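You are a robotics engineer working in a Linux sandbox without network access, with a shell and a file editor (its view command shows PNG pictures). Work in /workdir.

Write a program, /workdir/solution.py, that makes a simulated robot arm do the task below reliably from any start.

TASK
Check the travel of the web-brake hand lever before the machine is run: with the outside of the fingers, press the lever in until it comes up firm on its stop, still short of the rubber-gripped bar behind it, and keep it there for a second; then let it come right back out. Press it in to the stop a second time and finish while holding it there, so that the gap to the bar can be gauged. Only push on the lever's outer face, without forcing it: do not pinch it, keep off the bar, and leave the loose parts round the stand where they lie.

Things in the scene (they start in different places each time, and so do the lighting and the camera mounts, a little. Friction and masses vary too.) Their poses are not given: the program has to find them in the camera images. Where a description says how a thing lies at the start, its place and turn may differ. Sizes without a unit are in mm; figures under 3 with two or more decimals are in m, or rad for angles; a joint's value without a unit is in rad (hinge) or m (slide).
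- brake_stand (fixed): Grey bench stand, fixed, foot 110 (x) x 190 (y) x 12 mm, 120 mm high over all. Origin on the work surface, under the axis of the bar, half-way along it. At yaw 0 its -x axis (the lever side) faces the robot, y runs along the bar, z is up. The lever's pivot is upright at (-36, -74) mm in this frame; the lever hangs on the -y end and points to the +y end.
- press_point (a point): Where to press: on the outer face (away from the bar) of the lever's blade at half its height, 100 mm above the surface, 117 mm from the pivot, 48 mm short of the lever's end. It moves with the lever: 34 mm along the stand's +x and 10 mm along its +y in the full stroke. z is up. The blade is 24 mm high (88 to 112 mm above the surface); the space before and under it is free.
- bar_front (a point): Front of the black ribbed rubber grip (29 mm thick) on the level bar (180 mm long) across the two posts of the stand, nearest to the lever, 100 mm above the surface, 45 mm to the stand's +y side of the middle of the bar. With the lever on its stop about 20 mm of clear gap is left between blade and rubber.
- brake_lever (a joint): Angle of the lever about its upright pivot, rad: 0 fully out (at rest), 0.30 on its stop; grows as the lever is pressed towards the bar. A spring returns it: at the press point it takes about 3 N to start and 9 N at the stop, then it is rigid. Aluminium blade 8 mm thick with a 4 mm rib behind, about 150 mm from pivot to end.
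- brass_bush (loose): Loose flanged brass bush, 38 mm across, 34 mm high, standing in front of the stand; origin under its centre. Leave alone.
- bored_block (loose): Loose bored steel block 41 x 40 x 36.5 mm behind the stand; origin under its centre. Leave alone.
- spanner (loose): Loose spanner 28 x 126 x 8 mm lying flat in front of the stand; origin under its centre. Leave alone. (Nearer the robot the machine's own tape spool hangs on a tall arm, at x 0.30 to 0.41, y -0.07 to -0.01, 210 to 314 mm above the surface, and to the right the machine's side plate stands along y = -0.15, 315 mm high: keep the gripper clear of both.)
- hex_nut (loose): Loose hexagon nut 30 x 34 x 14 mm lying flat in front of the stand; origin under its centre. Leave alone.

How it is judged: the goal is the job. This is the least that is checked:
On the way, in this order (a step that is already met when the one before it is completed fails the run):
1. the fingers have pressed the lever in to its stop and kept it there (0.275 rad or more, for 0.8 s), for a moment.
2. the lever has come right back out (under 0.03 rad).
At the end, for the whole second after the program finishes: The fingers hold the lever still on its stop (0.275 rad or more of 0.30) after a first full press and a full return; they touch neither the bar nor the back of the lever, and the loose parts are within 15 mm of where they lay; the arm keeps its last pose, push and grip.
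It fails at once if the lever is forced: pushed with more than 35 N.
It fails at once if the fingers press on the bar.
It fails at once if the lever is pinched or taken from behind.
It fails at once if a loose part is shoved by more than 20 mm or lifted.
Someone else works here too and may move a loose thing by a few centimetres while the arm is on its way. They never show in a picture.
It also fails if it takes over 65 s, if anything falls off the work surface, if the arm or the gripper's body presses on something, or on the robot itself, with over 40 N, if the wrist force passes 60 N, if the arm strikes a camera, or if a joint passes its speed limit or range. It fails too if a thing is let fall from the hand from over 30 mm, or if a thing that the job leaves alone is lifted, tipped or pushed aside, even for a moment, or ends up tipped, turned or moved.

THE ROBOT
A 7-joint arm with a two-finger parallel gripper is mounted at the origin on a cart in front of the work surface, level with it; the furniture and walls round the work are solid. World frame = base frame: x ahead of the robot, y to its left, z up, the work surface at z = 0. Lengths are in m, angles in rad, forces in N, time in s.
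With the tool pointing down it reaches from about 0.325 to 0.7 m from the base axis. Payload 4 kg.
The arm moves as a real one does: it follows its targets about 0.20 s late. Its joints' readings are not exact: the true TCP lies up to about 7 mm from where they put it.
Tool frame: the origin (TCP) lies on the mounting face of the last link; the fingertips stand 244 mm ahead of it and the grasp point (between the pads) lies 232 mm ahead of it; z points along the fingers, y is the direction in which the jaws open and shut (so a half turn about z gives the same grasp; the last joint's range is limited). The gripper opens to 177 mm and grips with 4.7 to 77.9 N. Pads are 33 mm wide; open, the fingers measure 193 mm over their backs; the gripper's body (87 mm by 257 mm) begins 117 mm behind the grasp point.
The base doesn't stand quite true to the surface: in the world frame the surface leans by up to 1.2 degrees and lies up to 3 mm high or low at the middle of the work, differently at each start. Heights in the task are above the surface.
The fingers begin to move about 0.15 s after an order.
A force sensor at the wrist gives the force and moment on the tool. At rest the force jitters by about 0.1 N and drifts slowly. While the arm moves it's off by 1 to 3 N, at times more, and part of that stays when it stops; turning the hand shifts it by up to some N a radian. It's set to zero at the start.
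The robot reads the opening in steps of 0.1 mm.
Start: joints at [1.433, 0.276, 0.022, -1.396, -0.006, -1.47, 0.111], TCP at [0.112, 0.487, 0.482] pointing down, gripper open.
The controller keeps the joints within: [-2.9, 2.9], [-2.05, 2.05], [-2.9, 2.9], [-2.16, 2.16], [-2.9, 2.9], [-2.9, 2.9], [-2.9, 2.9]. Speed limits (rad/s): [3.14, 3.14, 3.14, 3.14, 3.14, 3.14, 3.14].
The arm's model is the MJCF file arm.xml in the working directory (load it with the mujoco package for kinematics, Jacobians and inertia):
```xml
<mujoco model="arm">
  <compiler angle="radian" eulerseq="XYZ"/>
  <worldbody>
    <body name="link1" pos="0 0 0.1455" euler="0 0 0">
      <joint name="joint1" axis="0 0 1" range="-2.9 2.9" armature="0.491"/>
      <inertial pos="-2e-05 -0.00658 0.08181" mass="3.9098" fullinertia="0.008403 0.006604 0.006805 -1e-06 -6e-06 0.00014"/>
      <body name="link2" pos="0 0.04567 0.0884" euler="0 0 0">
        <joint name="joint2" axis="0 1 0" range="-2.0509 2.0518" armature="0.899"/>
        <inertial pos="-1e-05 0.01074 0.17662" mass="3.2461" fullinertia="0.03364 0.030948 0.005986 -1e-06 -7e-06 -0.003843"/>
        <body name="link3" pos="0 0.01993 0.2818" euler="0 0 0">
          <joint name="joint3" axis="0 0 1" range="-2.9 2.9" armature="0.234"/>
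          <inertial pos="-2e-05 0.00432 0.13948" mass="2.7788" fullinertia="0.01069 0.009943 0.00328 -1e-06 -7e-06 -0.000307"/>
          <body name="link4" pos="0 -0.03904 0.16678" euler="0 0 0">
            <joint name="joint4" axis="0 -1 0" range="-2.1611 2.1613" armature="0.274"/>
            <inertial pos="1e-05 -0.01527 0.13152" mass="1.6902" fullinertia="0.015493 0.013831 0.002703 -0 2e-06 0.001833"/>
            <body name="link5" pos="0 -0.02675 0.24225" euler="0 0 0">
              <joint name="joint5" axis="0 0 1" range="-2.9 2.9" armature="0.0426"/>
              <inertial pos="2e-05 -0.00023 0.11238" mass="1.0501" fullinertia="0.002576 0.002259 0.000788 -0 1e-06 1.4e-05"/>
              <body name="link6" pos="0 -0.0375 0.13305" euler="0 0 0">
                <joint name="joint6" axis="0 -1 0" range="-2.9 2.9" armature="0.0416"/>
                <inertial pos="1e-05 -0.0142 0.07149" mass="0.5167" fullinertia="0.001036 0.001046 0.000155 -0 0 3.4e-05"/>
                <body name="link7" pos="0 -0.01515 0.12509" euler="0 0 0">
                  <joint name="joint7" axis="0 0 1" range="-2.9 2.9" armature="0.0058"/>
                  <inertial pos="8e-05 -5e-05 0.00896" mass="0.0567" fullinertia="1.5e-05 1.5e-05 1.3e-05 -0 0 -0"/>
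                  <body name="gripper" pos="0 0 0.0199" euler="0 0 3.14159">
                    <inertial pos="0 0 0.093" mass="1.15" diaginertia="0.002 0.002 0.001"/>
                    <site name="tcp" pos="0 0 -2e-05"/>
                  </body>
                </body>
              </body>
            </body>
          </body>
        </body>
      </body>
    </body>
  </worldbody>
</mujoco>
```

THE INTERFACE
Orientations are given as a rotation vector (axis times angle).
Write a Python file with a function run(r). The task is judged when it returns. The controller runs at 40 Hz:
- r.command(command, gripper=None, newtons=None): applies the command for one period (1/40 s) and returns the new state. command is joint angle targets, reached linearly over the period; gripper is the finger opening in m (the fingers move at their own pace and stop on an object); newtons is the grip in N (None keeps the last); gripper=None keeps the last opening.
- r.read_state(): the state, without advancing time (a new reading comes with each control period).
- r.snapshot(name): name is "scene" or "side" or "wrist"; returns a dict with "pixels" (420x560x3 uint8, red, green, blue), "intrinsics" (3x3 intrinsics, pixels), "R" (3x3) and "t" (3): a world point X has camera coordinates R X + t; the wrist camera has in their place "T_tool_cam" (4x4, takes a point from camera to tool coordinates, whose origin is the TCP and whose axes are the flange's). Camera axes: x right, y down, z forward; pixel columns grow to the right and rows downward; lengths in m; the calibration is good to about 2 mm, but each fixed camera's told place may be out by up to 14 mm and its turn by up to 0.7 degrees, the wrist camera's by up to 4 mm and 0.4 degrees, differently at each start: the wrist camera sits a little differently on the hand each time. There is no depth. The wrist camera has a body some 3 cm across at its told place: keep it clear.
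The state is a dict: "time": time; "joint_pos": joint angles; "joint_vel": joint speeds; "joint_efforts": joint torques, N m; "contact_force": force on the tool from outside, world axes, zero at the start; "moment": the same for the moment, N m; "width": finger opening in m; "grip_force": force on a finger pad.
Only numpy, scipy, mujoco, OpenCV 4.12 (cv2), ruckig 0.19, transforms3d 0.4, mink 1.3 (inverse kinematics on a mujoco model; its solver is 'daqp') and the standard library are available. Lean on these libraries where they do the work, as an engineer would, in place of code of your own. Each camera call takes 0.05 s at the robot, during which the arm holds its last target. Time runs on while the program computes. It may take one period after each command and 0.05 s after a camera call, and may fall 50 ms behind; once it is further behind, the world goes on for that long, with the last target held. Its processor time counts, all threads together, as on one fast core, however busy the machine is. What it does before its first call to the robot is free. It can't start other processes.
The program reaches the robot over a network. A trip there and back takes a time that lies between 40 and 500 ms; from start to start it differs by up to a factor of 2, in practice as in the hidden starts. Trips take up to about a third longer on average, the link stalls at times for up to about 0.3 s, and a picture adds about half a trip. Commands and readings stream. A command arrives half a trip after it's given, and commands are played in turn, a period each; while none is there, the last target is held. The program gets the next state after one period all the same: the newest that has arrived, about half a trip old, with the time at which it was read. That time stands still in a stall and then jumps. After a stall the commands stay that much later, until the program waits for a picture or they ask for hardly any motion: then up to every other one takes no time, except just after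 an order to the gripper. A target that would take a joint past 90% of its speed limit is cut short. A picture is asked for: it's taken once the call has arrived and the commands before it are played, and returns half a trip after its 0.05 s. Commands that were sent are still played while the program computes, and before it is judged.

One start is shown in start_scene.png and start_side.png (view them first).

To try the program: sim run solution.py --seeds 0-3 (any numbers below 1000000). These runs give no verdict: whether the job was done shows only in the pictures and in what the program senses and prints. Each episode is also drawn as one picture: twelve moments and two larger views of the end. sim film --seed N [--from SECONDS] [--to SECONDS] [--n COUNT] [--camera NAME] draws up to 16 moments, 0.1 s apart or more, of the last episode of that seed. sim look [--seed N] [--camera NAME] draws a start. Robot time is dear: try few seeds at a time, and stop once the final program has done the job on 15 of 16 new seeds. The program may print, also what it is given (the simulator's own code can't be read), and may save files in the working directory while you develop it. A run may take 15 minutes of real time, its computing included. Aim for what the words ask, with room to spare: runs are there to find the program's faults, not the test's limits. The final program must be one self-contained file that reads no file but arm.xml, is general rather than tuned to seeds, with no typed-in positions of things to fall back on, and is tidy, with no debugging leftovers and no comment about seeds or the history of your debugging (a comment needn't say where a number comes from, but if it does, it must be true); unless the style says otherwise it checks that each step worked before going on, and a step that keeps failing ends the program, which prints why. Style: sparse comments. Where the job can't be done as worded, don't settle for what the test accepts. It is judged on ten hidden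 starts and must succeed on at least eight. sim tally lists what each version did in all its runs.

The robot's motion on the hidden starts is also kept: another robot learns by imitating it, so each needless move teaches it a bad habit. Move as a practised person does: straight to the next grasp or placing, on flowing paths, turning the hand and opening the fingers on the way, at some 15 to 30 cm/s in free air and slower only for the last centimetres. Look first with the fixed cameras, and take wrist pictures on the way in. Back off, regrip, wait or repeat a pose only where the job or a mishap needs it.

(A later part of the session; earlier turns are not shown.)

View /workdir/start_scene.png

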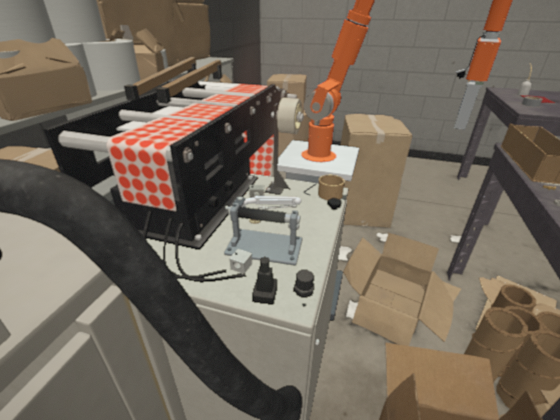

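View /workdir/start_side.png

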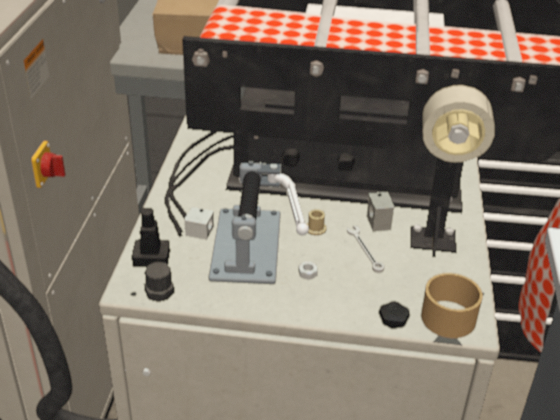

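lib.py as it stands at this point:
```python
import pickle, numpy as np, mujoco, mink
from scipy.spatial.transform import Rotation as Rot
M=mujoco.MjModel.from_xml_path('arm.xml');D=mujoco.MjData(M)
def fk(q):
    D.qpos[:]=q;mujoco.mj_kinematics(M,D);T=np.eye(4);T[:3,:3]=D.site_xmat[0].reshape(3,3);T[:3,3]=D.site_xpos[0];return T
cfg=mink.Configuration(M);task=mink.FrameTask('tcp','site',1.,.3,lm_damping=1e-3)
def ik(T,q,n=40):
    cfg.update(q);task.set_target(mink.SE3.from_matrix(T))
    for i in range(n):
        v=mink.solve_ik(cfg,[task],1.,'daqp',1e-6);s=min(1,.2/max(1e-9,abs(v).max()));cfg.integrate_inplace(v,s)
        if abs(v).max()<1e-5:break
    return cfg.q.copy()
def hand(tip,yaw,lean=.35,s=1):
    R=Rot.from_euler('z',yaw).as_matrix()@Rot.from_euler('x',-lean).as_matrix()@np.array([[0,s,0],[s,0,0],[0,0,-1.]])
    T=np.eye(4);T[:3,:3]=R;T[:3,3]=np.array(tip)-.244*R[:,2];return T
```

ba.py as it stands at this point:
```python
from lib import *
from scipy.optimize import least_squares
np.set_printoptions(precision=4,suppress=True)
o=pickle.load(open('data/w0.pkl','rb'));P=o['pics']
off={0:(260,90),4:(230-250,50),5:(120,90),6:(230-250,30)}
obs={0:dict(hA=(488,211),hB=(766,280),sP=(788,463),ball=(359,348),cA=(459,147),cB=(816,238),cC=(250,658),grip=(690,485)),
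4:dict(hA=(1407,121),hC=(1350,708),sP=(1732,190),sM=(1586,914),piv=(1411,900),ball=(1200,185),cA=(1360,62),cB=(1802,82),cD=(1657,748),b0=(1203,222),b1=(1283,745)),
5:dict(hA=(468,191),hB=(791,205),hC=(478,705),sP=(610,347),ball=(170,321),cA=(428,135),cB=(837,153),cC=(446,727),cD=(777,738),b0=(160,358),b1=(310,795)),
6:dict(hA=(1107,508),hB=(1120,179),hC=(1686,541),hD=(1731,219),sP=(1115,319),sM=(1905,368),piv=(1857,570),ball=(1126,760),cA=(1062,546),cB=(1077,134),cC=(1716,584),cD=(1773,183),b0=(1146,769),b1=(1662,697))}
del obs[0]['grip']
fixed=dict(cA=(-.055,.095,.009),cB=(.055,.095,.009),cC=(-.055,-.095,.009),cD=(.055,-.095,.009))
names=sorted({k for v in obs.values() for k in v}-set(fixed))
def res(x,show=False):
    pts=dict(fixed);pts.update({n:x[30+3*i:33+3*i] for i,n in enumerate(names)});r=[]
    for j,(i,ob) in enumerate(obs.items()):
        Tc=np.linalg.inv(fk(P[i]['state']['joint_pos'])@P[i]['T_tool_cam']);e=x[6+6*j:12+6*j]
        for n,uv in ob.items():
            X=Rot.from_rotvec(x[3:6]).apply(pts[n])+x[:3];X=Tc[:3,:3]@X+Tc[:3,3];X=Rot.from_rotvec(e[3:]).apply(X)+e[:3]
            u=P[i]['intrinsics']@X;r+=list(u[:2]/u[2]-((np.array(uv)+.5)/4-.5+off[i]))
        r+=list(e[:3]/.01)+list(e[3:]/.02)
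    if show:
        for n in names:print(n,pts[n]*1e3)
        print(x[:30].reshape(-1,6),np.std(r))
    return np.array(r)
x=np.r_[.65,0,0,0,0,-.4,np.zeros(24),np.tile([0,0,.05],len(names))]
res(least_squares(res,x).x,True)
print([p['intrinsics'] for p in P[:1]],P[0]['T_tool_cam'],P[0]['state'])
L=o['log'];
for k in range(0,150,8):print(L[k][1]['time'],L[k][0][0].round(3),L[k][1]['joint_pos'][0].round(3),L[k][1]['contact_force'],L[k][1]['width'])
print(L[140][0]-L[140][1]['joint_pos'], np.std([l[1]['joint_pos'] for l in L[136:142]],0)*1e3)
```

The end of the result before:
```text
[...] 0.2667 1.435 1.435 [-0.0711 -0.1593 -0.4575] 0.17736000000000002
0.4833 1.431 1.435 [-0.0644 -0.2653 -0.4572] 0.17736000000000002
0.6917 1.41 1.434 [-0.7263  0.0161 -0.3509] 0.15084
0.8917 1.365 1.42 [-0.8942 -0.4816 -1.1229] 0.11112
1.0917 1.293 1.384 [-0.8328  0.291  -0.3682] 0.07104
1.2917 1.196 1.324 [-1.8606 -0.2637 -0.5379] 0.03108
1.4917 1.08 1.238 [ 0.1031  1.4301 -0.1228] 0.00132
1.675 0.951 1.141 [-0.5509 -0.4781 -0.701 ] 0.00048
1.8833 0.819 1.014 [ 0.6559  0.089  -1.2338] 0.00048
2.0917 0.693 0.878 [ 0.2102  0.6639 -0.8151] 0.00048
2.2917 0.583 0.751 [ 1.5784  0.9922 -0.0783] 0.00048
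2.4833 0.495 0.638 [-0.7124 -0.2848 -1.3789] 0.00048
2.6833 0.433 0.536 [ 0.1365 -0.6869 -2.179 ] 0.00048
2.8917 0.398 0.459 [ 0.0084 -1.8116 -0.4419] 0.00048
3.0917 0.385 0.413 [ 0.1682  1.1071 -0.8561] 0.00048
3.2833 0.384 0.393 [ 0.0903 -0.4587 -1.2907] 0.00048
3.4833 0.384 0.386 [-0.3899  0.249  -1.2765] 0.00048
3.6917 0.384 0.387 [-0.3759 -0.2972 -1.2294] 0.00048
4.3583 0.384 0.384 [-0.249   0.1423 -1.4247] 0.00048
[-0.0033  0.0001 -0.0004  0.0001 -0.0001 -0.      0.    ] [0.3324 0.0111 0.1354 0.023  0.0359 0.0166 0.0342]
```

```bash
cd /workdir; cat > vis.py <<'E'
import cv2
import numpy as np
from scipy.optimize import least_squares
from scipy.spatial.transform import Rotation

UP = np.array([0.0, 0.0, 1.0])
PIVOT = np.array([-0.036, -0.074, 0.100])
G=dict(fx=0.,hx=.043,hy=.082,hz=.0145,hr=.0062,sy=.075,sz=.121,sr=.0045,gr=.0145,ge=.052,bx=-.091,by=.070,bz=.1,br=.0105,ft=.0105,fb=.001,fw=.055,fl=.095)

def unit(v):
    return v / np.linalg.norm(v, axis=-1, keepdims=True)

def turn(angle):
    return Rotation.from_rotvec(angle * UP).as_matrix()

def circle(centre, radius, axis, count):
    u = unit(np.cross(axis, [1.0, 0.0, 0.0]))
    v = np.cross(axis, u)
    a = np.linspace(0, 2 * np.pi, count, endpoint=False)[:, None]
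    return centre + radius * (u * np.cos(a) + v * np.sin(a)), v * np.cos(a) - u * np.sin(a)

def line(start, end, count):
    return np.linspace(start, end, count), np.tile(unit(np.subtract(end, start)), (count, 1))

def outline(eye,G=G):
    parts = []
    corners = np.array([[1, -1, 0], [1, 1, 0], [-1, 1, 0], [-1, -1, 0]]) * [G['fw'],G['fl'],0]+[G['fx'],0,0]
    for a, b in zip(corners, np.roll(corners, -1, axis=0)):
        facing = np.cross(b - a, UP) @ (eye - a) > 0
        lift = UP * (G['fb'] if facing else G['ft'])
        inset = 0.008 * unit(b - a)
        parts.append(line(a + inset + lift, b - inset + lift, int(np.linalg.norm(b-a)/.007)))
    for sx in (-1,1):
        for sy in (-1,1):
            parts.append(circle(np.array([G['fx']+sx*G['hx'],sy*G['hy'],G['hz']]),G['hr'],UP,8))
    parts.append(circle(np.array([0,G['sy'],G['sz']]),G['sr'],UP,8))
    side=G['gr']*unit(np.cross([0,1,0],eye-[0,0,.1]))
    a,b=np.array([0,-.05,.1]),np.array([0,G['ge']-.003,.1])
    parts+= [line(a+side,b+side,20),line(b-side,a-side,20)]
    p,t=circle(np.array([0,G['ge'],.1]),G['gr'],np.array([0,1.,0]),24)
    seen=unit(p-[0,G['ge'],.1])@unit((eye-p[0])*[1,0,1])>.4
    parts.append((p[seen],-t[seen]))
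    return [np.vstack(x) for x in zip(*parts)]
E
cat > t1.py <<'E'
from lib import *
from vis import *
import vis
np.set_printoptions(precision=4,suppress=True)
o=pickle.load(open('data/w0.pkl','rb'));P=o['pics']
from scipy.ndimage import map_coordinates as mc
def proj(i,x,X):
    Tc=np.linalg.inv(fk(P[i]['state']['joint_pos'])@P[i]['T_tool_cam'])
    X=Rot.from_rotvec(x[3:6]).apply(X)+x[:3];X=X@Tc[:3,:3].T+Tc[:3,3];u=X@P[i]['intrinsics'].T;return u[:,:2]/u[:,2:]
def eye(i,x): return Rot.from_rotvec(x[3:6]).inv().apply((fk(P[i]['state']['joint_pos'])@P[i]['T_tool_cam'])[:3,3]-x[:3])
def model(e,G):
    p,t=outline(e,G);c=np.array([G['bx'],G['by'],G['bz']]);v=unit(e-c);pb,tb=circle(c,G['br'],v,24)
    return np.vstack([p,pb]),np.vstack([t,tb]),np.r_[np.ones(len(p)),np.zeros(24)]
I=range(7);X=np.tile([.6718,-.0266,.0047+.002,.0089,-.0024,-.3904],(7,1))
free=['fx','hx','hy','hz','hr','sy','sz','sr','gr','ge','bx','by','br','ft','fb'];G=dict(vis.G)
for it,rng in enumerate([4,4,3,2,2,1.5]):
    obs=[]
    for i in I:
        e=eye(i,X[i]);p,t,pol=model(e,G);u=proj(i,X[i],p);d=unit(proj(i,X[i],p+1e-4*t)-u);n=np.c_[-d[:,1],d[:,0]]
        g=cv2.GaussianBlur(P[i]['pixels'].astype('f4').mean(2),(0,0),.6);s=np.arange(-rng,rng+.01,.1)
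        f=lambda k:mc(g,(u[:,None]+(s+k)[None,:,None]*n[:,None]).transpose(2,0,1)[::-1],order=3)
        gr=f(.5)-f(-.5);gr=np.where(pol[:,None]>0,gr,abs(gr));k=gr.argmax(1);ok=(gr.max(1)>6)&(k>0)&(k<len(s)-1)&(u[:,1]<305)&~((u[:,1]>220)&(abs(u[:,0]-283)<12+(u[:,1]-222)*.28))
        obs.append((e,u+s[k,None]*n,n,ok))
    def res(x):
        g=dict(G);g.update(zip(free,x[42:]));r=[(x[42:]-[vis.G[k] for k in free])/.01]
        for i,(e,m,n,ok) in zip(I,obs):
            p=model(e,g)[0]; r.append(((proj(i,x[6*i:6*i+6],p)-m)*n).sum(1)[ok] if len(p)==len(m) else np.ones(ok.sum())*9)
        return np.concatenate(r)
    S=least_squares(res,np.r_[X.ravel(),[G[k] for k in free]],loss='cauchy',f_scale=.4,x_scale=.01);X=S.x[:42].reshape(7,6);G.update(zip(free,S.x[42:]))
print(X,{k:round(v*1e3,1) for k,v in G.items()},np.median(abs(S.fun)))
ims=[]
for i in (0,1,4,6):
    im=cv2.resize(P[i]['pixels'][40:330,230:560,::-1],None,fx=3,fy=3,interpolation=cv2.INTER_CUBIC)
    p=model(eye(i,X[i]),G)[0]
    for u,ok in zip(proj(i,X[i],p),obs[i][3]): cv2.circle(im,tuple(((u-[230,40]+.5)*3).astype(int)),2,(0,255,0) if ok else (0,0,255),-1)
    for u in proj(i,X[i],np.array([[-.036,-.074,.12],[-.0854,.032,.1],[-.0854,.032,.11]])): cv2.circle(im,tuple(((u-[230,40]+.5)*3).astype(int)),3,(255,0,0),-1)
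    ims.append(im)
cv2.imwrite('pics/m.png',np.vstack([np.hstack(ims[:2]),np.hstack(ims[2:])]))
E
python t1.py
```

View /workdir/pics/m.png

```text
[[ 0.6685 -0.0239  0.0081  0.0121 -0.0104 -0.389 ]
 [ 0.6681 -0.0228  0.0072  0.0127 -0.0061 -0.3892]
 [ 0.6688 -0.0234  0.0075  0.0126 -0.0112 -0.387 ]
 [ 0.6675 -0.0243  0.0076  0.0077 -0.0049 -0.3895]
 [ 0.6684 -0.0255  0.0065  0.0195 -0.0058 -0.3872]
 [ 0.668  -0.0256  0.0062  0.013  -0.0105 -0.3919]
 [ 0.6658 -0.022   0.006   0.0253 -0.0113 -0.387 ]] {'fx': np.float64(4.5), 'hx': np.float64(42.8), 'hy': np.float64(81.8), 'hz': np.float64(15.4), 'hr': np.float64(5.7), 'sy': np.float64(77.3), 'sz': np.float64(126.3), 'sr': np.float64(4.2), 'gr': np.float64(14.3), 'ge': np.float64(55.4), 'bx': np.float64(-87.9), 'by': np.float64(70.5), 'bz': 100.0, 'br': np.float64(9.6), 'ft': np.float64(10.0), 'fb': np.float64(5.0), 'fw': 55.0, 'fl': 95.0} 0.18563944570624635
```

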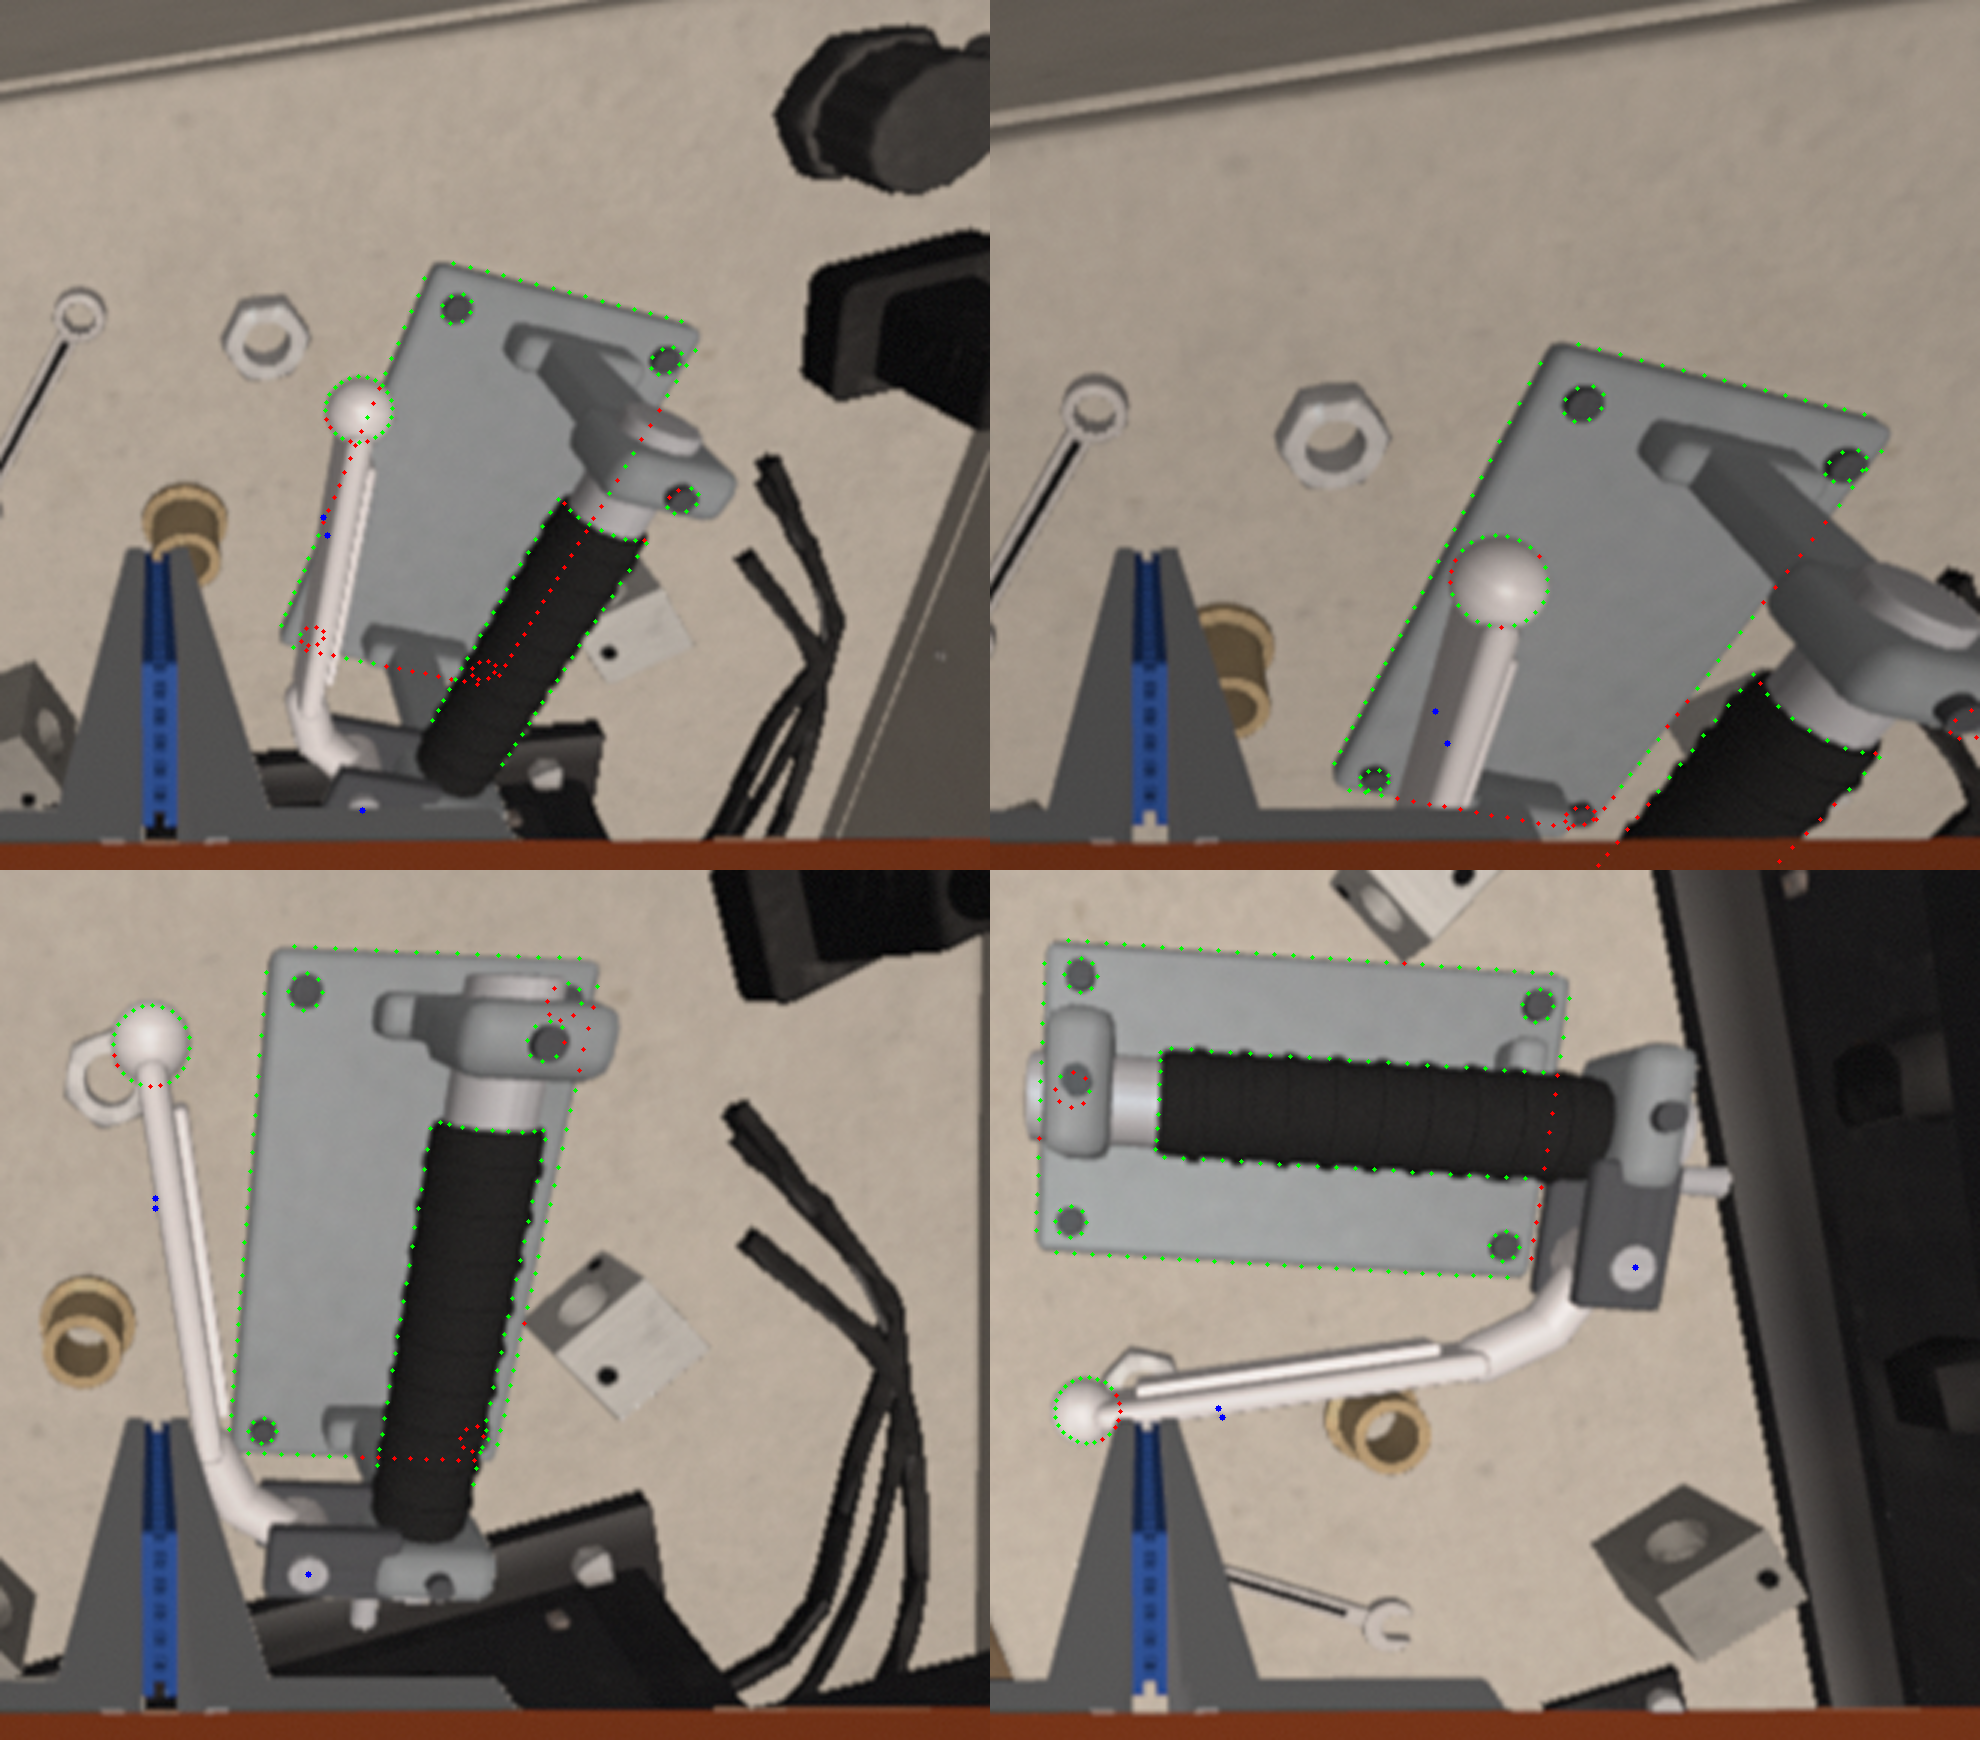

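```bash
cd /workdir; cat > head.py <<'E'
"""Check the travel of the web-brake lever with the back of the closed fingers."""
import cv2
import mink
import mujoco
import numpy as np
from ruckig import InputParameter, OutputParameter, Result, Ruckig
from scipy.interpolate import CubicSpline
from scipy.optimize import least_squares
from scipy.spatial.transform import Rotation

DT = 1 / 40
X, Y, Z = np.eye(3)

# The stand and the lever at rest, in the stand's frame.
PIVOT = np.array([-0.036, -0.074, 0.100])
PRESS_POINT = np.array([-0.0854, 0.032, 0.100])
PRESS_RADIUS = 0.117
BLADE_YAW = 0.2
STOP_ANGLE = 0.30
BALL, BALL_RADIUS = np.array([-0.0879, 0.0705, 0.100]), 0.0096
FOOT_CENTRE, FOOT_HALF = np.array([0.0045, 0.0, 0.0]), np.array([0.055, 0.095, 0.0])
BOLT, BOLT_RADIUS = np.array([0.0428, 0.0818, 0.0154]), 0.0057
GRIP_END, GRIP_RADIUS = np.array([0.0, 0.0554, 0.100]), 0.0143

FINGER_LENGTH = 0.244
FINGER_BACK = 0.008
TIP_BELOW_PRESS = 0.014
LEAN = 0.35  # towards the lever's free end: keeps the body off the spool and side plate


class Failure(Exception):
    pass


def unit(v):
    return v / np.linalg.norm(v, axis=-1, keepdims=True)


def frame(position=(0, 0, 0), rotvec=(0, 0, 0)):
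    T = np.eye(4)
    T[:3, :3] = Rotation.from_rotvec(rotvec).as_matrix()
    T[:3, 3] = position
    return T


def apply(T, points):
    return points @ T[:3, :3].T + T[:3, 3]


def swing(angle):
    return frame(PIVOT, -angle * Z) @ frame(-PIVOT)


def circle(centre, radius, axis, count):
    u = unit(np.cross(axis, X))
    v = np.cross(axis, u)
    a = np.linspace(0, 2 * np.pi, count, endpoint=False)[:, None]
    return centre + radius * (u * np.cos(a) + v * np.sin(a)), v * np.cos(a) - u * np.sin(a)


def line(start, end, spacing):
    count = round(np.linalg.norm(end - start) / spacing)
    return np.linspace(start, end, count), np.tile(unit(end - start), (count, 1))


def outline(eye):
    """Points and tangents running anticlockwise round the stand's dark parts, seen from eye."""
    parts = []
    signs = np.array([[1, -1, 1], [1, 1, 1], [-1, 1, 1], [-1, -1, 1]])
    corners = FOOT_CENTRE + signs * FOOT_HALF
    for a, b in zip(corners, np.roll(corners, -1, axis=0)):
        facing = np.cross(b - a, Z) @ (eye - a) > 0
        lift, inset = Z * (0.005 if facing else 0.010), 0.008 * unit(b - a)
        parts.append(line(a + inset + lift, b - inset + lift, 0.007))
    parts += [circle(FOOT_CENTRE + s * BOLT, BOLT_RADIUS, Z, 8) for s in signs]
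    side = GRIP_RADIUS * unit(np.cross(Y, eye - GRIP_END))
    a, b = GRIP_END - 0.105 * Y, GRIP_END - 0.003 * Y
    parts += [line(a + side, b + side, 0.005), line(b - side, a - side, 0.005)]
    rim, along = circle(GRIP_END, GRIP_RADIUS, Y, 24)
    seen = unit(rim - GRIP_END) @ unit(np.cross(side, Y)) > 0.4
    parts.append((rim[seen], -along[seen]))
    return [np.vstack(column) for column in zip(*parts)]


class View:
    def __init__(self, shot, tool=None):
        self.K = np.asarray(shot["intrinsics"])
        self.colour = np.sqrt(np.asarray(shot["pixels"], np.float32))
        self.grey = self.colour.mean(axis=2)
        self.clear = np.ones(self.grey.shape, np.float32)
        if tool is None:
            self.from_world = np.eye(4)
            self.from_world[:3] = np.column_stack([shot["R"], shot["t"]])
        else:
            self.from_world = np.linalg.inv(tool @ shot["T_tool_cam"])
            self.mask_hand(tool)
        self.eye = np.linalg.inv(self.from_world)[:3, 3]

    def mask_hand(self, tool):
        finger = np.array([[0.016, 0.012, 0.244], [0.016, 0.016, 0.11]])
        shape = self.project(apply(tool, np.vstack([finger, finger[::-1] * [1, -1, 1]])))
        cv2.fillConvexPoly(self.clear, np.int32(shape), 0)
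        self.clear[int(shape[:, 1].max()):] = 0

    def project(self, points):
        p = apply(self.from_world, points) @ self.K.T
        return p[..., :2] / p[..., 2:]

    def contour(self, points, tangents):
        pixels = self.project(points)
        along = unit(self.project(points + 1e-4 * tangents) - pixels)
        return pixels, along @ [[0, 1], [-1, 0]]

    def model(self, stand):
        points, tangents = outline(apply(np.linalg.inv(stand), self.eye))
        return points, *self.contour(apply(stand, points), tangents @ stand[:3, :3].T)

    @staticmethod
    def sample(image, pixels):
        return cv2.remap(image, np.float32(pixels), None, cv2.INTER_LINEAR)

    def slope(self, image, pixels, normals, offsets):
        probes = pixels[:, None] + offsets[:, None] * normals[:, None]
        step = 0.7 * normals[:, None]
        rise = self.sample(image, probes + step) - self.sample(image, probes - step)
        return rise, self.sample(self.clear, probes)

    def search(self, centre, span, step, yaws, keep=1):
        """The best (score, x, y, yaw) on a grid of upright poses of the stand."""
        smooth = cv2.GaussianBlur(self.grey, (0, 0), 1.0)
        field = np.dstack(np.gradient(smooth)[::-1])
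        field *= (self.clear / (np.hypot(field[..., 0], field[..., 1]) + 0.25))[..., None]
        blur = 0.5 * step * self.K[0, 0] / np.linalg.norm(self.eye - centre)
        field = cv2.GaussianBlur(field, (0, 0), blur)
        ticks = np.arange(-span, span + step / 2, step)
        shifts = np.stack(np.meshgrid(ticks, ticks, [0.0]), axis=-1).reshape(-1, 3)
        to_image = self.K @ self.from_world[:3, :3]
        found = []
        for yaw in yaws:
            stand = frame(centre, yaw * Z)
            points, _, normals = self.model(stand)
            rays = np.float32(apply(self.from_world @ stand, points) @ self.K.T)
            moves = np.float32(shifts @ to_image.T)
            u, v, w = (moves[:, k, None] + rays[:, k] for k in range(3))
            edges = cv2.remap(field, u / w, v / w, cv2.INTER_NEAREST)
            scores = edges.reshape(len(shifts), -1) @ np.float32(normals.ravel()) / len(points)
            best = scores.argmax()
            found.append((scores[best], *(centre + shifts[best])[:2], yaw))
        return sorted(found, reverse=True)[:keep]

    def fit(self, stand):
        """Refine the stand's pose on the picture's edges; None if too few of them agree."""
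        pose = np.r_[stand[:3, 3], Rotation.from_matrix(stand[:3, :3]).as_rotvec()]
        for reach in (6.0, 4.0, 2.5, 1.5):
            points, pixels, normals = self.model(frame(pose[:3], pose[3:]))
            offsets = np.arange(-reach, reach + 0.1, 0.25)
            rise, clear = self.slope(self.grey, pixels, normals, offsets)
            peak = (rise * clear).argmax(axis=1)
            used = ((rise * clear).max(axis=1) > 0.3) & (peak > 0) & (peak < len(offsets) - 1)
            if used.sum() < 30:
                return None
            edges = pixels + offsets[peak, None] * normals

            def misfit(p):
                error = self.project(apply(frame(p[:3], p[3:]), points)) - edges
                return np.r_[(error * normals).sum(axis=1)[used], p[2:5] / [0.02, 0.03, 0.03]]

            result = least_squares(misfit, pose, loss="soft_l1", f_scale=0.4, x_scale=0.01,
                                   ftol=1e-3)
            pose = result.x
        self.agree = (np.abs(result.fun[:-3]) < 0.8).sum() / (clear.min(axis=1) > 0).sum()
        return frame(pose[:3], pose[3:]) if self.agree > 0.45 else None

    def lever_angle(self, stand):
        """The lever's angle, from where the ball on its end lies; None if it is not seen."""
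        angles = np.arange(-0.06, STOP_ANGLE + 0.06, 0.003)
        centres = apply(stand, PIVOT + Rotation.from_rotvec(np.outer(-angles, Z)).apply(BALL - PIVOT))
        radii = BALL_RADIUS * self.K[0, 0] / apply(self.from_world, centres)[:, 2]
        a = np.linspace(0, 2 * np.pi, 40, endpoint=False)
        spokes = np.column_stack([np.cos(a), np.sin(a)])
        rims = self.project(centres)[:, None] + radii[:, None, None] * spokes
        image = cv2.GaussianBlur(self.colour, (0, 0), 0.7)
        rise, clear = self.slope(image, rims.reshape(-1, 2), np.tile(spokes, (len(angles), 1)), np.zeros(1))
        strength = np.linalg.norm(rise, axis=2) * clear
        scores = (strength / (strength + 0.6)).reshape(len(angles), -1).mean(axis=1)
        self.scores=scores
        return angles[scores.argmax()] if scores.max() > 0.3 else None


def find_roughly(view):
    candidates = view.search(np.array([0.55, 0.0, 0.0]), 0.225, 0.009, np.arange(-1.05, 1.06, 0.15), 4)
    score, x, y, yaw = max(
        view.search(np.array([x, y, 0.0]), 0.012, 0.003, yaw + np.arange(-0.1, 0.11, 0.05))[0]
        for _, x, y, yaw in candidates)
    view.score=score
    return frame((x, y, 0), yaw * Z) if score > 0.2 else None


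def find_closely(view, guess):
    yaw = np.arctan2(guess[1, 0], guess[0, 0])
    _, x, y, yaw = view.search(guess[:3, 3] * [1, 1, 0], 0.048, 0.004, yaw + np.arange(-0.12, 0.13, 0.04))[0]
    return view.fit(frame((x, y, 0), yaw * Z))


def hand_pose(stand, angle, lift=0.0):
    """The TCP pose that lays a finger's back on the blade when the lever is at this angle."""
    down = np.eye(4)
    down[:3, :3] = np.column_stack([Y, X, -Z])
    blade = stand @ swing(angle) @ frame(PRESS_POINT + lift * Z, BLADE_YAW * Z)
    finger = frame(-FINGER_BACK * X, -LEAN * X) @ frame((FINGER_LENGTH - TIP_BELOW_PRESS) * Z)
    return blade @ finger @ down


class Kinematics:
    def __init__(self):
        self.config = mink.Configuration(mujoco.MjModel.from_xml_path("arm.xml"))
        self.task = mink.FrameTask("tcp", "site", position_cost=1.0, orientation_cost=0.3)

    def forward(self, q):
        self.config.update(np.asarray(q))
        return self.config.get_transform_frame_to_world("tcp", "site").as_matrix()

    def inverse(self, pose, q):
        self.config.update(q)
        self.task.set_target(mink.SE3.from_matrix(pose))
        for _ in range(60):
            if np.abs(self.task.compute_error(self.config)).max() < 5e-5:
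                return self.config.q
            step = mink.solve_ik(self.config, [self.task], 1.0, "daqp", damping=1e-6)
            self.config.integrate_inplace(step, min(1.0, 0.2 / np.abs(step).max()))
        raise Failure("the lever is out of reach")
E
cat > t2.py <<'E'
from head import *
import pickle,time
np.set_printoptions(precision=4,suppress=True)
o=pickle.load(open('data/w0.pkl','rb'));k=Kinematics()
for n in ('scene','side'):
    t=time.process_time();v=View(o[n]);g=find_roughly(v);print(n,g[:3,3],np.arctan2(g[1,0],g[0,0]),v.score,time.process_time()-t)
for p in o['pics']:
    t=time.process_time();v=View(p,k.forward(p['state']['joint_pos']));s=find_closely(v,g)
    if s is None: print('none');continue
    t1=time.process_time();a=v.lever_angle(s);print(apply(s,PRESS_POINT),Rotation.from_matrix(s[:3,:3]).as_rotvec(),v.agree,a,v.scores.max(),np.median(v.scores),t1-t,time.process_time()-t1)
cv2.imwrite('pics/z.png',p['pixels'][:,:,::-1]*(.5+.5*v.clear[...,None]))
E
python t2.py
```

View /workdir/pics/z.png

```text
scene [ 0.643 -0.024  0.   ] -0.39999999999999986 0.47179228 0.2540150750000001
side [0.655 0.    0.   ] -0.39999999999999986 0.5444682 0.25528464500000014
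[0.6015 0.0357 0.1072] [ 0.0196  0.0001 -0.3892] 0.6178343949044586 -0.011999999999999955 0.5874618 0.14560434 0.09590227800000006 0.013404656999999931
[0.6005 0.038  0.1069] [ 0.0126 -0.0079 -0.3894] 0.725925925925926 0.006000000000000061 0.5800459 0.11265013 0.09554938099999988 0.001414760999999931
[0.6016 0.036  0.1067] [ 0.0217 -0.0003 -0.3873] 0.6369426751592356 -0.008999999999999952 0.5834202 0.11736689 0.09620534899999988 0.013426866999999953
[0.5998 0.0364 0.1076] [ 0.0122 -0.0068 -0.3851] 0.788235294117647 0.09600000000000014 0.337079 0.11538781 0.03216898499999998 0.0013378620000001895
[0.6006 0.0345 0.1068] [ 0.0193 -0.0052 -0.3874] 0.8280254777070064 -0.00599999999999995 0.52470803 0.21852612 0.025728060000000053 0.0013967219999999614
[0.6001 0.0352 0.1065] [ 0.0155 -0.009  -0.3909] 0.9736842105263158 0.12000000000000016 0.6000866 0.28744137 0.023070426000000088 0.001404871999999946
[0.597  0.0374 0.1057] [ 0.027  -0.0126 -0.3864] 0.9554140127388535 0.003000000000000058 0.4027195 0.21179932 0.025018758999999946 0.0013217620000001151
[ WARN:0@0.627] global loadsave.cpp:1063 imwrite_ Unsupported depth image for selected encoder is fallbacked to CV_8U.
```

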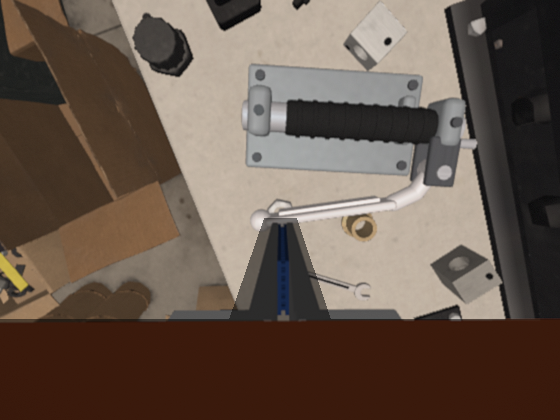

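```bash
cd /workdir; sed -i 's/loss="soft_l1"/loss="cauchy"/; s/\[0.016, 0.016, 0.11\]/[0.016, 0.016, 0.12]/' head.py; python t2.py 2>/dev/null
cat > rec.py <<'E'

_run = run
def run(r):
    import pickle, os
    rec={'log':[],'pics':[]}
    class W:
        def command(s,c,**k):
            st=r.command(c,**k);rec['log'].append((np.array(c),st));return st
        def read_state(s): return r.read_state()
        def snapshot(s,n):
            p=r.snapshot(n);rec['pics'].append((n,p,r.read_state(),len(rec['log'])));return p
    try: _run(W())
    finally:
        rec['extra']=globals().get('EXTRA')
        key=int(rec['pics'][0][1]['intrinsics'][0][0]*1000)
        k=0
        while True:
            try: f=open(f'/workdir/data/r{k}.pkl','xb');break
            except FileExistsError: k+=1
        pickle.dump(rec,f);f.close();print('rec',k)
E
cat head.py > p3.py; cat >> p3.py <<'E'
EXTRA={}
def run(r):
    k=Kinematics();g=find_roughly(View(r.snapshot('side')))
    q=np.array(r.read_state()['joint_pos'])
    def go(q1,T,gr=None):
        nonlocal q
        for s in np.linspace(0,1,int(T*40))[1:]: r.command(q+(q1-q)*(10*s**3-15*s**4+6*s**5),gripper=gr)
        q=q1
    def look():
        p=r.snapshot('wrist');return View(p,k.forward(r.read_state()['joint_pos']))
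    s=q.copy();s[0]=.3;s[6]=-1
    go(k.inverse(hand_pose(g,-.2,.075),s),3,0.)
    st=find_closely(look(),g);EXTRA['stand']=st;print(g[:3,3],st[:3,3])
    go(k.inverse(hand_pose(st,-.15,.04),q),.8);go(k.inverse(hand_pose(st,-.12),q),.8);go(q,.5)
    A=np.arange(-.12,.6,.03);Q=[q]
    for a in A[1:]:Q.append(k.inverse(hand_pose(st,a),Q[-1]))
    sp=CubicSpline(A,Q);f0=r.read_state()['contact_force'];a=-.12;look()
    while a<.55:
        a+=(.012 if a<.22 else .003)/.117/40;s=r.command(sp(a))
        if np.linalg.norm(s['contact_force']-f0)>18:break
    q=sp(a);go(q,1.5);v=look();print(a,v.lever_angle(v.fit(st)));r.snapshot('side')
    for b in np.linspace(a,-.1,60):r.command(sp(b))
    q=sp(b);go(q,1);v=look();print(v.lever_angle(v.fit(st)))
    for b in np.linspace(0,1,70):r.command(sp(-.1+(a+.09)*(3*b*b-2*b**3)))
    q=sp(a-.01);go(q,1.5)
E
cat rec.py >> p3.py; sim run p3.py --seeds 1
cat > plot.py <<'E'
from head import *
import pickle,sys
k=Kinematics();o=pickle.load(open(f'data/r{sys.argv[1]}.pkl','rb'));st=o['extra']['stand']
def ang(q):
    T=np.linalg.inv(st)@k.forward(q);p=apply(T,(FINGER_LENGTH-TIP_BELOW_PRESS)*Z+FINGER_BACK*Y)-PIVOT;p0=PRESS_POINT-PIVOT
    return np.arctan2(p0[1],p0[0])-np.arctan2(p[1],p[0]),T[:3,1],p[2]
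step=int(sys.argv[2])
for i,(c,s) in enumerate(o['log']):
    if i>int(sys.argv[3]) and i%step==0:
        a,n,z=ang(s['joint_pos']);f=st[:3,:3].T@s['contact_force']
        print(i,'%.2f cmd %.2f meas %.2f z %.1f fn %.2f'%(s['time'],ang(c)[0]*117,a*117,z*1e3,-f@n),f.round(1),s['width'])
E
python plot.py 0 6 170
```

```text
scene [ 0.643 -0.024  0.   ] -0.39999999999999986 0.47179228 0.2361474739999999
side [0.655 0.    0.   ] -0.39999999999999986 0.5444682 0.25389510300000007
[0.6013 0.0359 0.1072] [ 0.0185 -0.0023 -0.3884] 0.643312101910828 -0.011999999999999955 0.5855752 0.1472922 0.10248432799999985 0.013347106000000108
[0.6004 0.0376 0.1063] [ 0.0146 -0.0104 -0.3885] 0.8910891089108911 0.006000000000000061 0.5766946 0.112447634 0.09615656899999991 0.0012472519999999765
[0.6011 0.0367 0.1072] [ 0.0177 -0.0045 -0.3879] 0.6645161290322581 -0.00599999999999995 0.6198182 0.12076131 0.09495704000000016 0.00689174799999992
[0.6    0.0359 0.1063] [ 0.0172 -0.0061 -0.3885] 0.863013698630137 0.09600000000000014 0.3359998 0.116793275 0.022567385000000106 0.0012492619999999732
[0.6006 0.0345 0.1068] [ 0.0189 -0.0054 -0.3876] 0.8343949044585988 -0.00599999999999995 0.5264895 0.21755752 0.022797465999999877 0.0011900310000001468
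[0.6001 0.0352 0.1063] [ 0.0152 -0.0087 -0.3907] 0.9734513274336283 0.12300000000000016 0.5993165 0.28613633 0.023646806999999992 0.0011832110000000728
[0.5971 0.0374 0.106 ] [ 0.0272 -0.0125 -0.3864] 0.9171974522292994 0.006000000000000061 0.4027081 0.2115792 0.023924888000000033 0.0012899119999998376
seed 1: ran (23.21 s, 0.11 s of it while the program computed)
  peaks (forces smoothed over 0.04 s; joint_speed as a share of its limit): {'wrist_N': 19.02, 'joint_speed': 0.31}
  printed:
    [0.67  0.024 0.   ] [0.68087281 0.01910756 0.00304237]
    0.3524358974358968 0.2970000000000003
    -0.00599999999999995
    rec 0
seed 1 drawn, picture: /workdir/pics/film_3_1.png
1 run
174 4.81 cmd -14.16 meas -15.03 z 23.1 fn -1.31 [1.  1.2 0.5] 0.00048
180 4.96 cmd -14.04 meas -14.58 z 10.8 fn -0.16 [ 0.   0.4 -0.3] 0.00048
186 5.11 cmd -14.04 meas -14.22 z 3.5 fn -1.50 [ 1.1  1.3 -0.2] 0.00048
192 5.26 cmd -14.04 meas -13.99 z 1.1 fn -1.44 [ 1.   1.7 -0.4] 0.00048
198 5.41 cmd -14.04 meas -13.95 z 0.4 fn -1.19 [ 0.9  1.2 -0.1] 0.00048
204 5.72 cmd -12.54 meas -14.00 z 0.1 fn -1.20 [0.9 1.3 0.1] 0.00048
210 5.88 cmd -10.74 meas -14.18 z -1.2 fn -0.95 [ 0.6  1.3 -0.4] 0.00048
216 6.03 cmd -8.94 meas -12.95 z -0.7 fn -1.18 [ 0.9  1.1 -0.1] 0.00048
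222 6.17 cmd -7.14 meas -10.77 z -0.3 fn -0.92 [ 0.6  1.1 -0. ] 0.00048
228 6.33 cmd -5.34 meas -8.70 z -0.1 fn -0.86 [ 0.6  1.2 -0.6] 0.00048
234 6.47 cmd -3.54 meas -6.95 z -0.1 fn -1.34 [ 1.1  0.9 -0.5] 0.00048
240 6.62 cmd -1.74 meas -5.12 z -0.0 fn -1.40 [ 1.2  1.1 -0.3] 0.00048
246 6.78 cmd 0.06 meas -3.31 z -0.0 fn -0.77 [ 0.5  1.2 -0.3] 0.00048
252 6.92 cmd 1.86 meas -1.51 z -0.0 fn -0.56 [ 0.3  1.3 -0.2] 0.00048
258 7.08 cmd 3.66 meas 0.30 z -0.0 fn -1.08 [0.9 1.  0.5] 0.00048
264 7.23 cmd 5.46 meas 0.49 z -0.0 fn 0.20 [-0.3  0.6 -0.3] 0.00048
270 7.38 cmd 7.26 meas 1.98 z -0.1 fn 2.99 [-3.1  0.6  1.6] 0.00048
276 7.53 cmd 9.06 meas 4.40 z -0.1 fn 3.37 [-3.5  0.5  1.1] 0.00048
282 7.67 cmd 10.86 meas 6.61 z -0.2 fn 3.22 [-3.2 -0.2  1.1] 0.00048
288 7.83 cmd 12.66 meas 8.75 z -0.2 fn 4.09 [-4.2  0.8  1.6] 0.00048
294 7.98 cmd 14.46 meas 10.64 z -0.2 fn 4.11 [-4.2  0.2  1.2] 0.00048
300 8.13 cmd 16.26 meas 12.48 z -0.2 fn 4.08 [-4.1  0.3  0.5] 0.00048
306 8.28 cmd 18.06 meas 14.30 z -0.3 fn 5.11 [-5.2  0.5  0.4] 0.00048
312 8.43 cmd 19.86 meas 16.01 z -0.3 fn 4.86 [-4.9  0.3  0.2] 0.00048
318 8.58 cmd 21.66 meas 17.65 z -0.3 fn 5.16 [-5.2  0.5  0. ] 0.00048
324 8.73 cmd 23.46 meas 19.31 z -0.4 fn 5.26 [-5.3 -0.1  0. ] 0.00048
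330 8.88 cmd 25.26 meas 20.87 z -0.4 fn 5.94 [-5.9 -0.2  0.5] 0.00048
336 9.03 cmd 26.16 meas 22.52 z -0.4 fn 6.14 [-6.1 -0.3  0.1] 0.00048
342 9.18 cmd 26.61 meas 24.02 z -0.4 fn 6.11 [-6.1  0.   0.8] 0.00048
348 9.32 cmd 27.06 meas 24.71 z -0.4 fn 6.36 [-6.4  0.2  0.4] 0.00048
354 9.47 cmd 27.51 meas 25.24 z -0.5 fn 6.57 [-6.6  0.1  0.5] 0.00048
360 9.63 cmd 27.96 meas 25.70 z -0.5 fn 6.58 [-6.6  0.2  0.5] 0.00048
366 9.78 cmd 28.41 meas 26.12 z -0.5 fn 6.61 [-6.6  0.1  0.9] 0.00048
372 9.93 cmd 28.86 meas 26.52 z -0.5 fn 6.94 [-6.9  0.3  0.5] 0.00048
378 10.08 cmd 29.31 meas 26.96 z -0.5 fn 6.50 [-6.5  0.1  0.6] 0.00048
384 10.22 cmd 29.76 meas 27.34 z -0.5 fn 6.68 [-6.7  0.1  0.7] 0.00048
390 10.38 cmd 30.21 meas 27.77 z -0.5 fn 6.70 [-6.7  0.1  0.6] 0.00048
396 10.53 cmd 30.66 meas 28.19 z -0.5 fn 6.82 [-6.8  0.1  0.4] 0.00048
402 10.68 cmd 31.11 meas 28.59 z -0.5 fn 7.14 [-7.2 -0.   0.6] 0.00048
408 10.83 cmd 31.56 meas 29.00 z -0.5 fn 7.24 [-7.2  0.4  0.6] 0.00048
414 10.97 cmd 32.01 meas 29.40 z -0.5 fn 6.93 [-6.9  0.1  0.8] 0.00048
420 11.12 cmd 32.46 meas 29.80 z -0.5 fn 7.08 [-7.1  0.3  0.4] 0.00048
426 11.28 cmd 32.91 meas 30.22 z -0.5 fn 7.26 [-7.3  0.3  0.5] 0.00048
432 11.43 cmd 33.36 meas 30.64 z -0.5 fn 7.54 [-7.6 -0.   0.3] 0.00048
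438 11.58 cmd 33.81 meas 31.05 z -0.6 fn 7.40 [-7.4  0.1  0.5] 0.00048
444 11.73 cmd 34.26 meas 31.46 z -0.6 fn 7.43 [-7.5 -0.1  0.4] 0.00048
450 11.87 cmd 34.71 meas 31.82 z -0.6 fn 7.76 [-7.8  0.1  0.6] 0.00048
456 12.03 cmd 35.16 meas 32.26 z -0.6 fn 7.29 [-7.3 -0.2  0.4] 0.00048
462 12.18 cmd 35.61 meas 32.69 z -0.6 fn 7.72 [-7.7  0.1  0.5] 0.00048
468 12.32 cmd 36.06 meas 33.07 z -0.6 fn 7.53 [-7.6 -0.1  0.4] 0.00048
474 12.47 cmd 36.51 meas 33.48 z -0.6 fn 8.04 [-8.1  0.   0.6] 0.00048
480 12.63 cmd 36.96 meas 33.91 z -0.6 fn 8.01 [-8.   0.2  0.9] 0.00048
486 12.78 cmd 37.41 meas 34.12 z -0.6 fn 8.78 [-8.8  0.1  1. ] 0.00048
492 12.93 cmd 37.86 meas 34.11 z -0.6 fn 9.39 [-9.4  0.2  1.4] 0.00048
498 13.08 cmd 38.31 meas 34.09 z -0.6 fn 10.53 [-10.6   0.2   1.7] 0.00048
504 13.22 cmd 38.76 meas 34.07 z -0.6 fn 11.17 [-11.3  -0.2   2.1] 0.00048
510 13.38 cmd 39.21 meas 34.06 z -0.7 fn 12.29 [-12.4   0.1   2.5] 0.00048
516 13.53 cmd 39.66 meas 34.05 z -0.7 fn 13.22 [-13.3  -0.1   3. ] 0.00048
522 13.68 cmd 40.11 meas 34.02 z -0.7 fn 13.86 [-14.   -0.3   3.2] 0.00048
528 13.83 cmd 40.56 meas 34.01 z -0.7 fn 14.71 [-14.9  -0.4   3.5] 0.00048
534 13.98 cmd 41.01 meas 34.00 z -0.7 fn 15.95 [-16.1  -0.1   4.2] 0.00048
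540 14.12 cmd 41.23 meas 33.98 z -0.7 fn 16.66 [-16.8  -0.2   4.4] 0.00048
546 14.28 cmd 41.23 meas 33.96 z -0.7 fn 17.60 [-17.8  -0.3   5. ] 0.00048
552 14.43 cmd 41.23 meas 33.95 z -0.7 fn 17.87 [-18.1  -0.3   4.8] 0.00048
558 14.57 cmd 41.23 meas 33.95 z -0.7 fn 17.96 [-18.1  -0.3   4.9] 0.00048
564 14.72 cmd 41.23 meas 33.95 z -0.7 fn 17.99 [-18.2  -0.3   4.9] 0.00048
570 14.87 cmd 41.23 meas 33.95 z -0.7 fn 18.03 [-18.2  -0.3   4.8] 0.00048
576 15.03 cmd 41.23 meas 33.95 z -0.7 fn 17.95 [-18.2  -0.4   5. ] 0.00048
582 15.18 cmd 41.23 meas 33.95 z -0.7 fn 17.95 [-18.1  -0.4   4.9] 0.00048
588 15.33 cmd 41.23 meas 33.94 z -0.7 fn 17.97 [-18.2  -0.4   4.8] 0.00048
594 15.47 cmd 41.23 meas 33.95 z -0.7 fn 17.95 [-18.2  -0.4   4.9] 0.00048
600 16.05 cmd 38.54 meas 33.94 z -0.7 fn 17.92 [-18.1  -0.3   4.9] 0.00048
606 16.20 cmd 33.16 meas 33.84 z -0.9 fn 15.51 [-15.5   0.1   9.5] 0.00048
612 16.35 cmd 27.78 meas 34.00 z -0.8 fn 9.02 [-9.  -0.1  7.4] 0.00048
618 16.50 cmd 22.39 meas 30.95 z -0.8 fn 6.96 [-7.  -0.3  6.4] 0.00048
624 16.64 cmd 17.01 meas 26.50 z -0.7 fn 5.62 [-5.6 -0.1  6.6] 0.00048
630 16.79 cmd 11.63 meas 21.82 z -0.6 fn 5.35 [-5.3  0.5  6.1] 0.00048
636 16.95 cmd 6.24 meas 16.73 z -0.5 fn 4.52 [-4.5  0.6  7. ] 0.00048
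642 17.09 cmd 0.86 meas 12.11 z -0.4 fn 3.79 [-3.9  1.4  5.4] 0.00048
648 17.25 cmd -4.52 meas 6.53 z -0.5 fn 2.78 [-3.   1.1  3. ] 0.00048
654 17.40 cmd -9.91 meas 0.82 z -0.4 fn 1.96 [-1.9 -0.5  0.4] 0.00048
660 17.54 cmd -11.70 meas -2.36 z -0.2 fn -1.97 [ 1.5  2.3 -0.1] 0.00048
666 17.70 cmd -11.70 meas -8.38 z 0.2 fn -1.77 [ 1.3  1.9 -0.6] 0.00048
672 17.85 cmd -11.70 meas -10.46 z 0.1 fn -1.74 [1.4 1.3 0.1] 0.00048
678 18.00 cmd -11.70 meas -11.20 z -0.0 fn -1.38 [1.  1.3 0. ] 0.00048
684 18.14 cmd -11.70 meas -11.48 z -0.0 fn -1.43 [ 1.1  1.2 -0.2] 0.00048
690 18.29 cmd -11.70 meas -11.59 z -0.0 fn -1.40 [ 1.1  1.2 -0.1] 0.00048
696 18.62 cmd -11.70 meas -11.65 z -0.0 fn -1.57 [ 1.2  1.3 -0.1] 0.00048
702 18.77 cmd -10.59 meas -11.64 z -0.0 fn -1.53 [1.2 1.3 0. ] 0.00048
708 18.93 cmd -7.55 meas -11.65 z -0.0 fn -1.44 [1.1 1.2 0. ] 0.00048
714 19.07 cmd -2.97 meas -10.25 z 1.7 fn -0.73 [ 0.6  0.6 -0.3] 0.00048
720 19.21 cmd 2.73 meas -7.06 z 1.2 fn -0.65 [0.5 0.5 0. ] 0.00048
726 19.37 cmd 9.15 meas -1.58 z 0.3 fn -0.90 [ 0.9  0.2 -0.1] 0.00048
732 19.52 cmd 15.87 meas 1.36 z -0.1 fn 3.43 [-3.7  1.5  2.6] 0.00048
738 19.68 cmd 22.49 meas 7.57 z -0.2 fn 5.07 [-5.1  0.4  2.9] 0.00048
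744 19.82 cmd 28.60 meas 13.64 z -0.3 fn 3.58 [-3.6 -0.2  2.7] 0.00048
750 19.97 cmd 33.79 meas 19.16 z -0.4 fn 5.38 [-5.3  0.3  2.7] 0.00048
756 20.12 cmd 37.65 meas 24.54 z -0.5 fn 7.06 [-7.   0.5  2.4] 0.00048
762 20.27 cmd 39.78 meas 29.00 z -0.5 fn 6.20 [-6.1  1.   2.3] 0.00048
768 20.43 cmd 40.06 meas 32.34 z -0.6 fn 6.84 [-6.8  0.8  1.8] 0.00048
774 20.57 cmd 40.06 meas 33.83 z -0.6 fn 7.61 [-7.7 -0.1  2.4] 0.00048
780 20.72 cmd 40.06 meas 33.78 z -0.6 fn 8.96 [-9.  -0.3  3. ] 0.00048
786 20.88 cmd 40.06 meas 33.77 z -0.6 fn 9.39 [-9.5 -0.4  2.9] 0.00048
792 21.02 cmd 40.06 meas 33.77 z -0.6 fn 9.38 [-9.5 -0.3  3. ] 0.00048
798 21.17 cmd 40.06 meas 33.77 z -0.6 fn 9.38 [-9.4 -0.2  3.1] 0.00048
804 21.32 cmd 40.06 meas 33.75 z -0.6 fn 9.34 [-9.4 -0.2  3. ] 0.00048
810 21.47 cmd 40.06 meas 33.76 z -0.6 fn 9.37 [-9.5 -0.3  3. ] 0.00048
816 21.62 cmd 40.06 meas 33.76 z -0.6 fn 9.45 [-9.5 -0.1  3.1] 0.00048
822 21.77 cmd 40.06 meas 33.76 z -0.6 fn 9.42 [-9.5 -0.2  3.1] 0.00048
```

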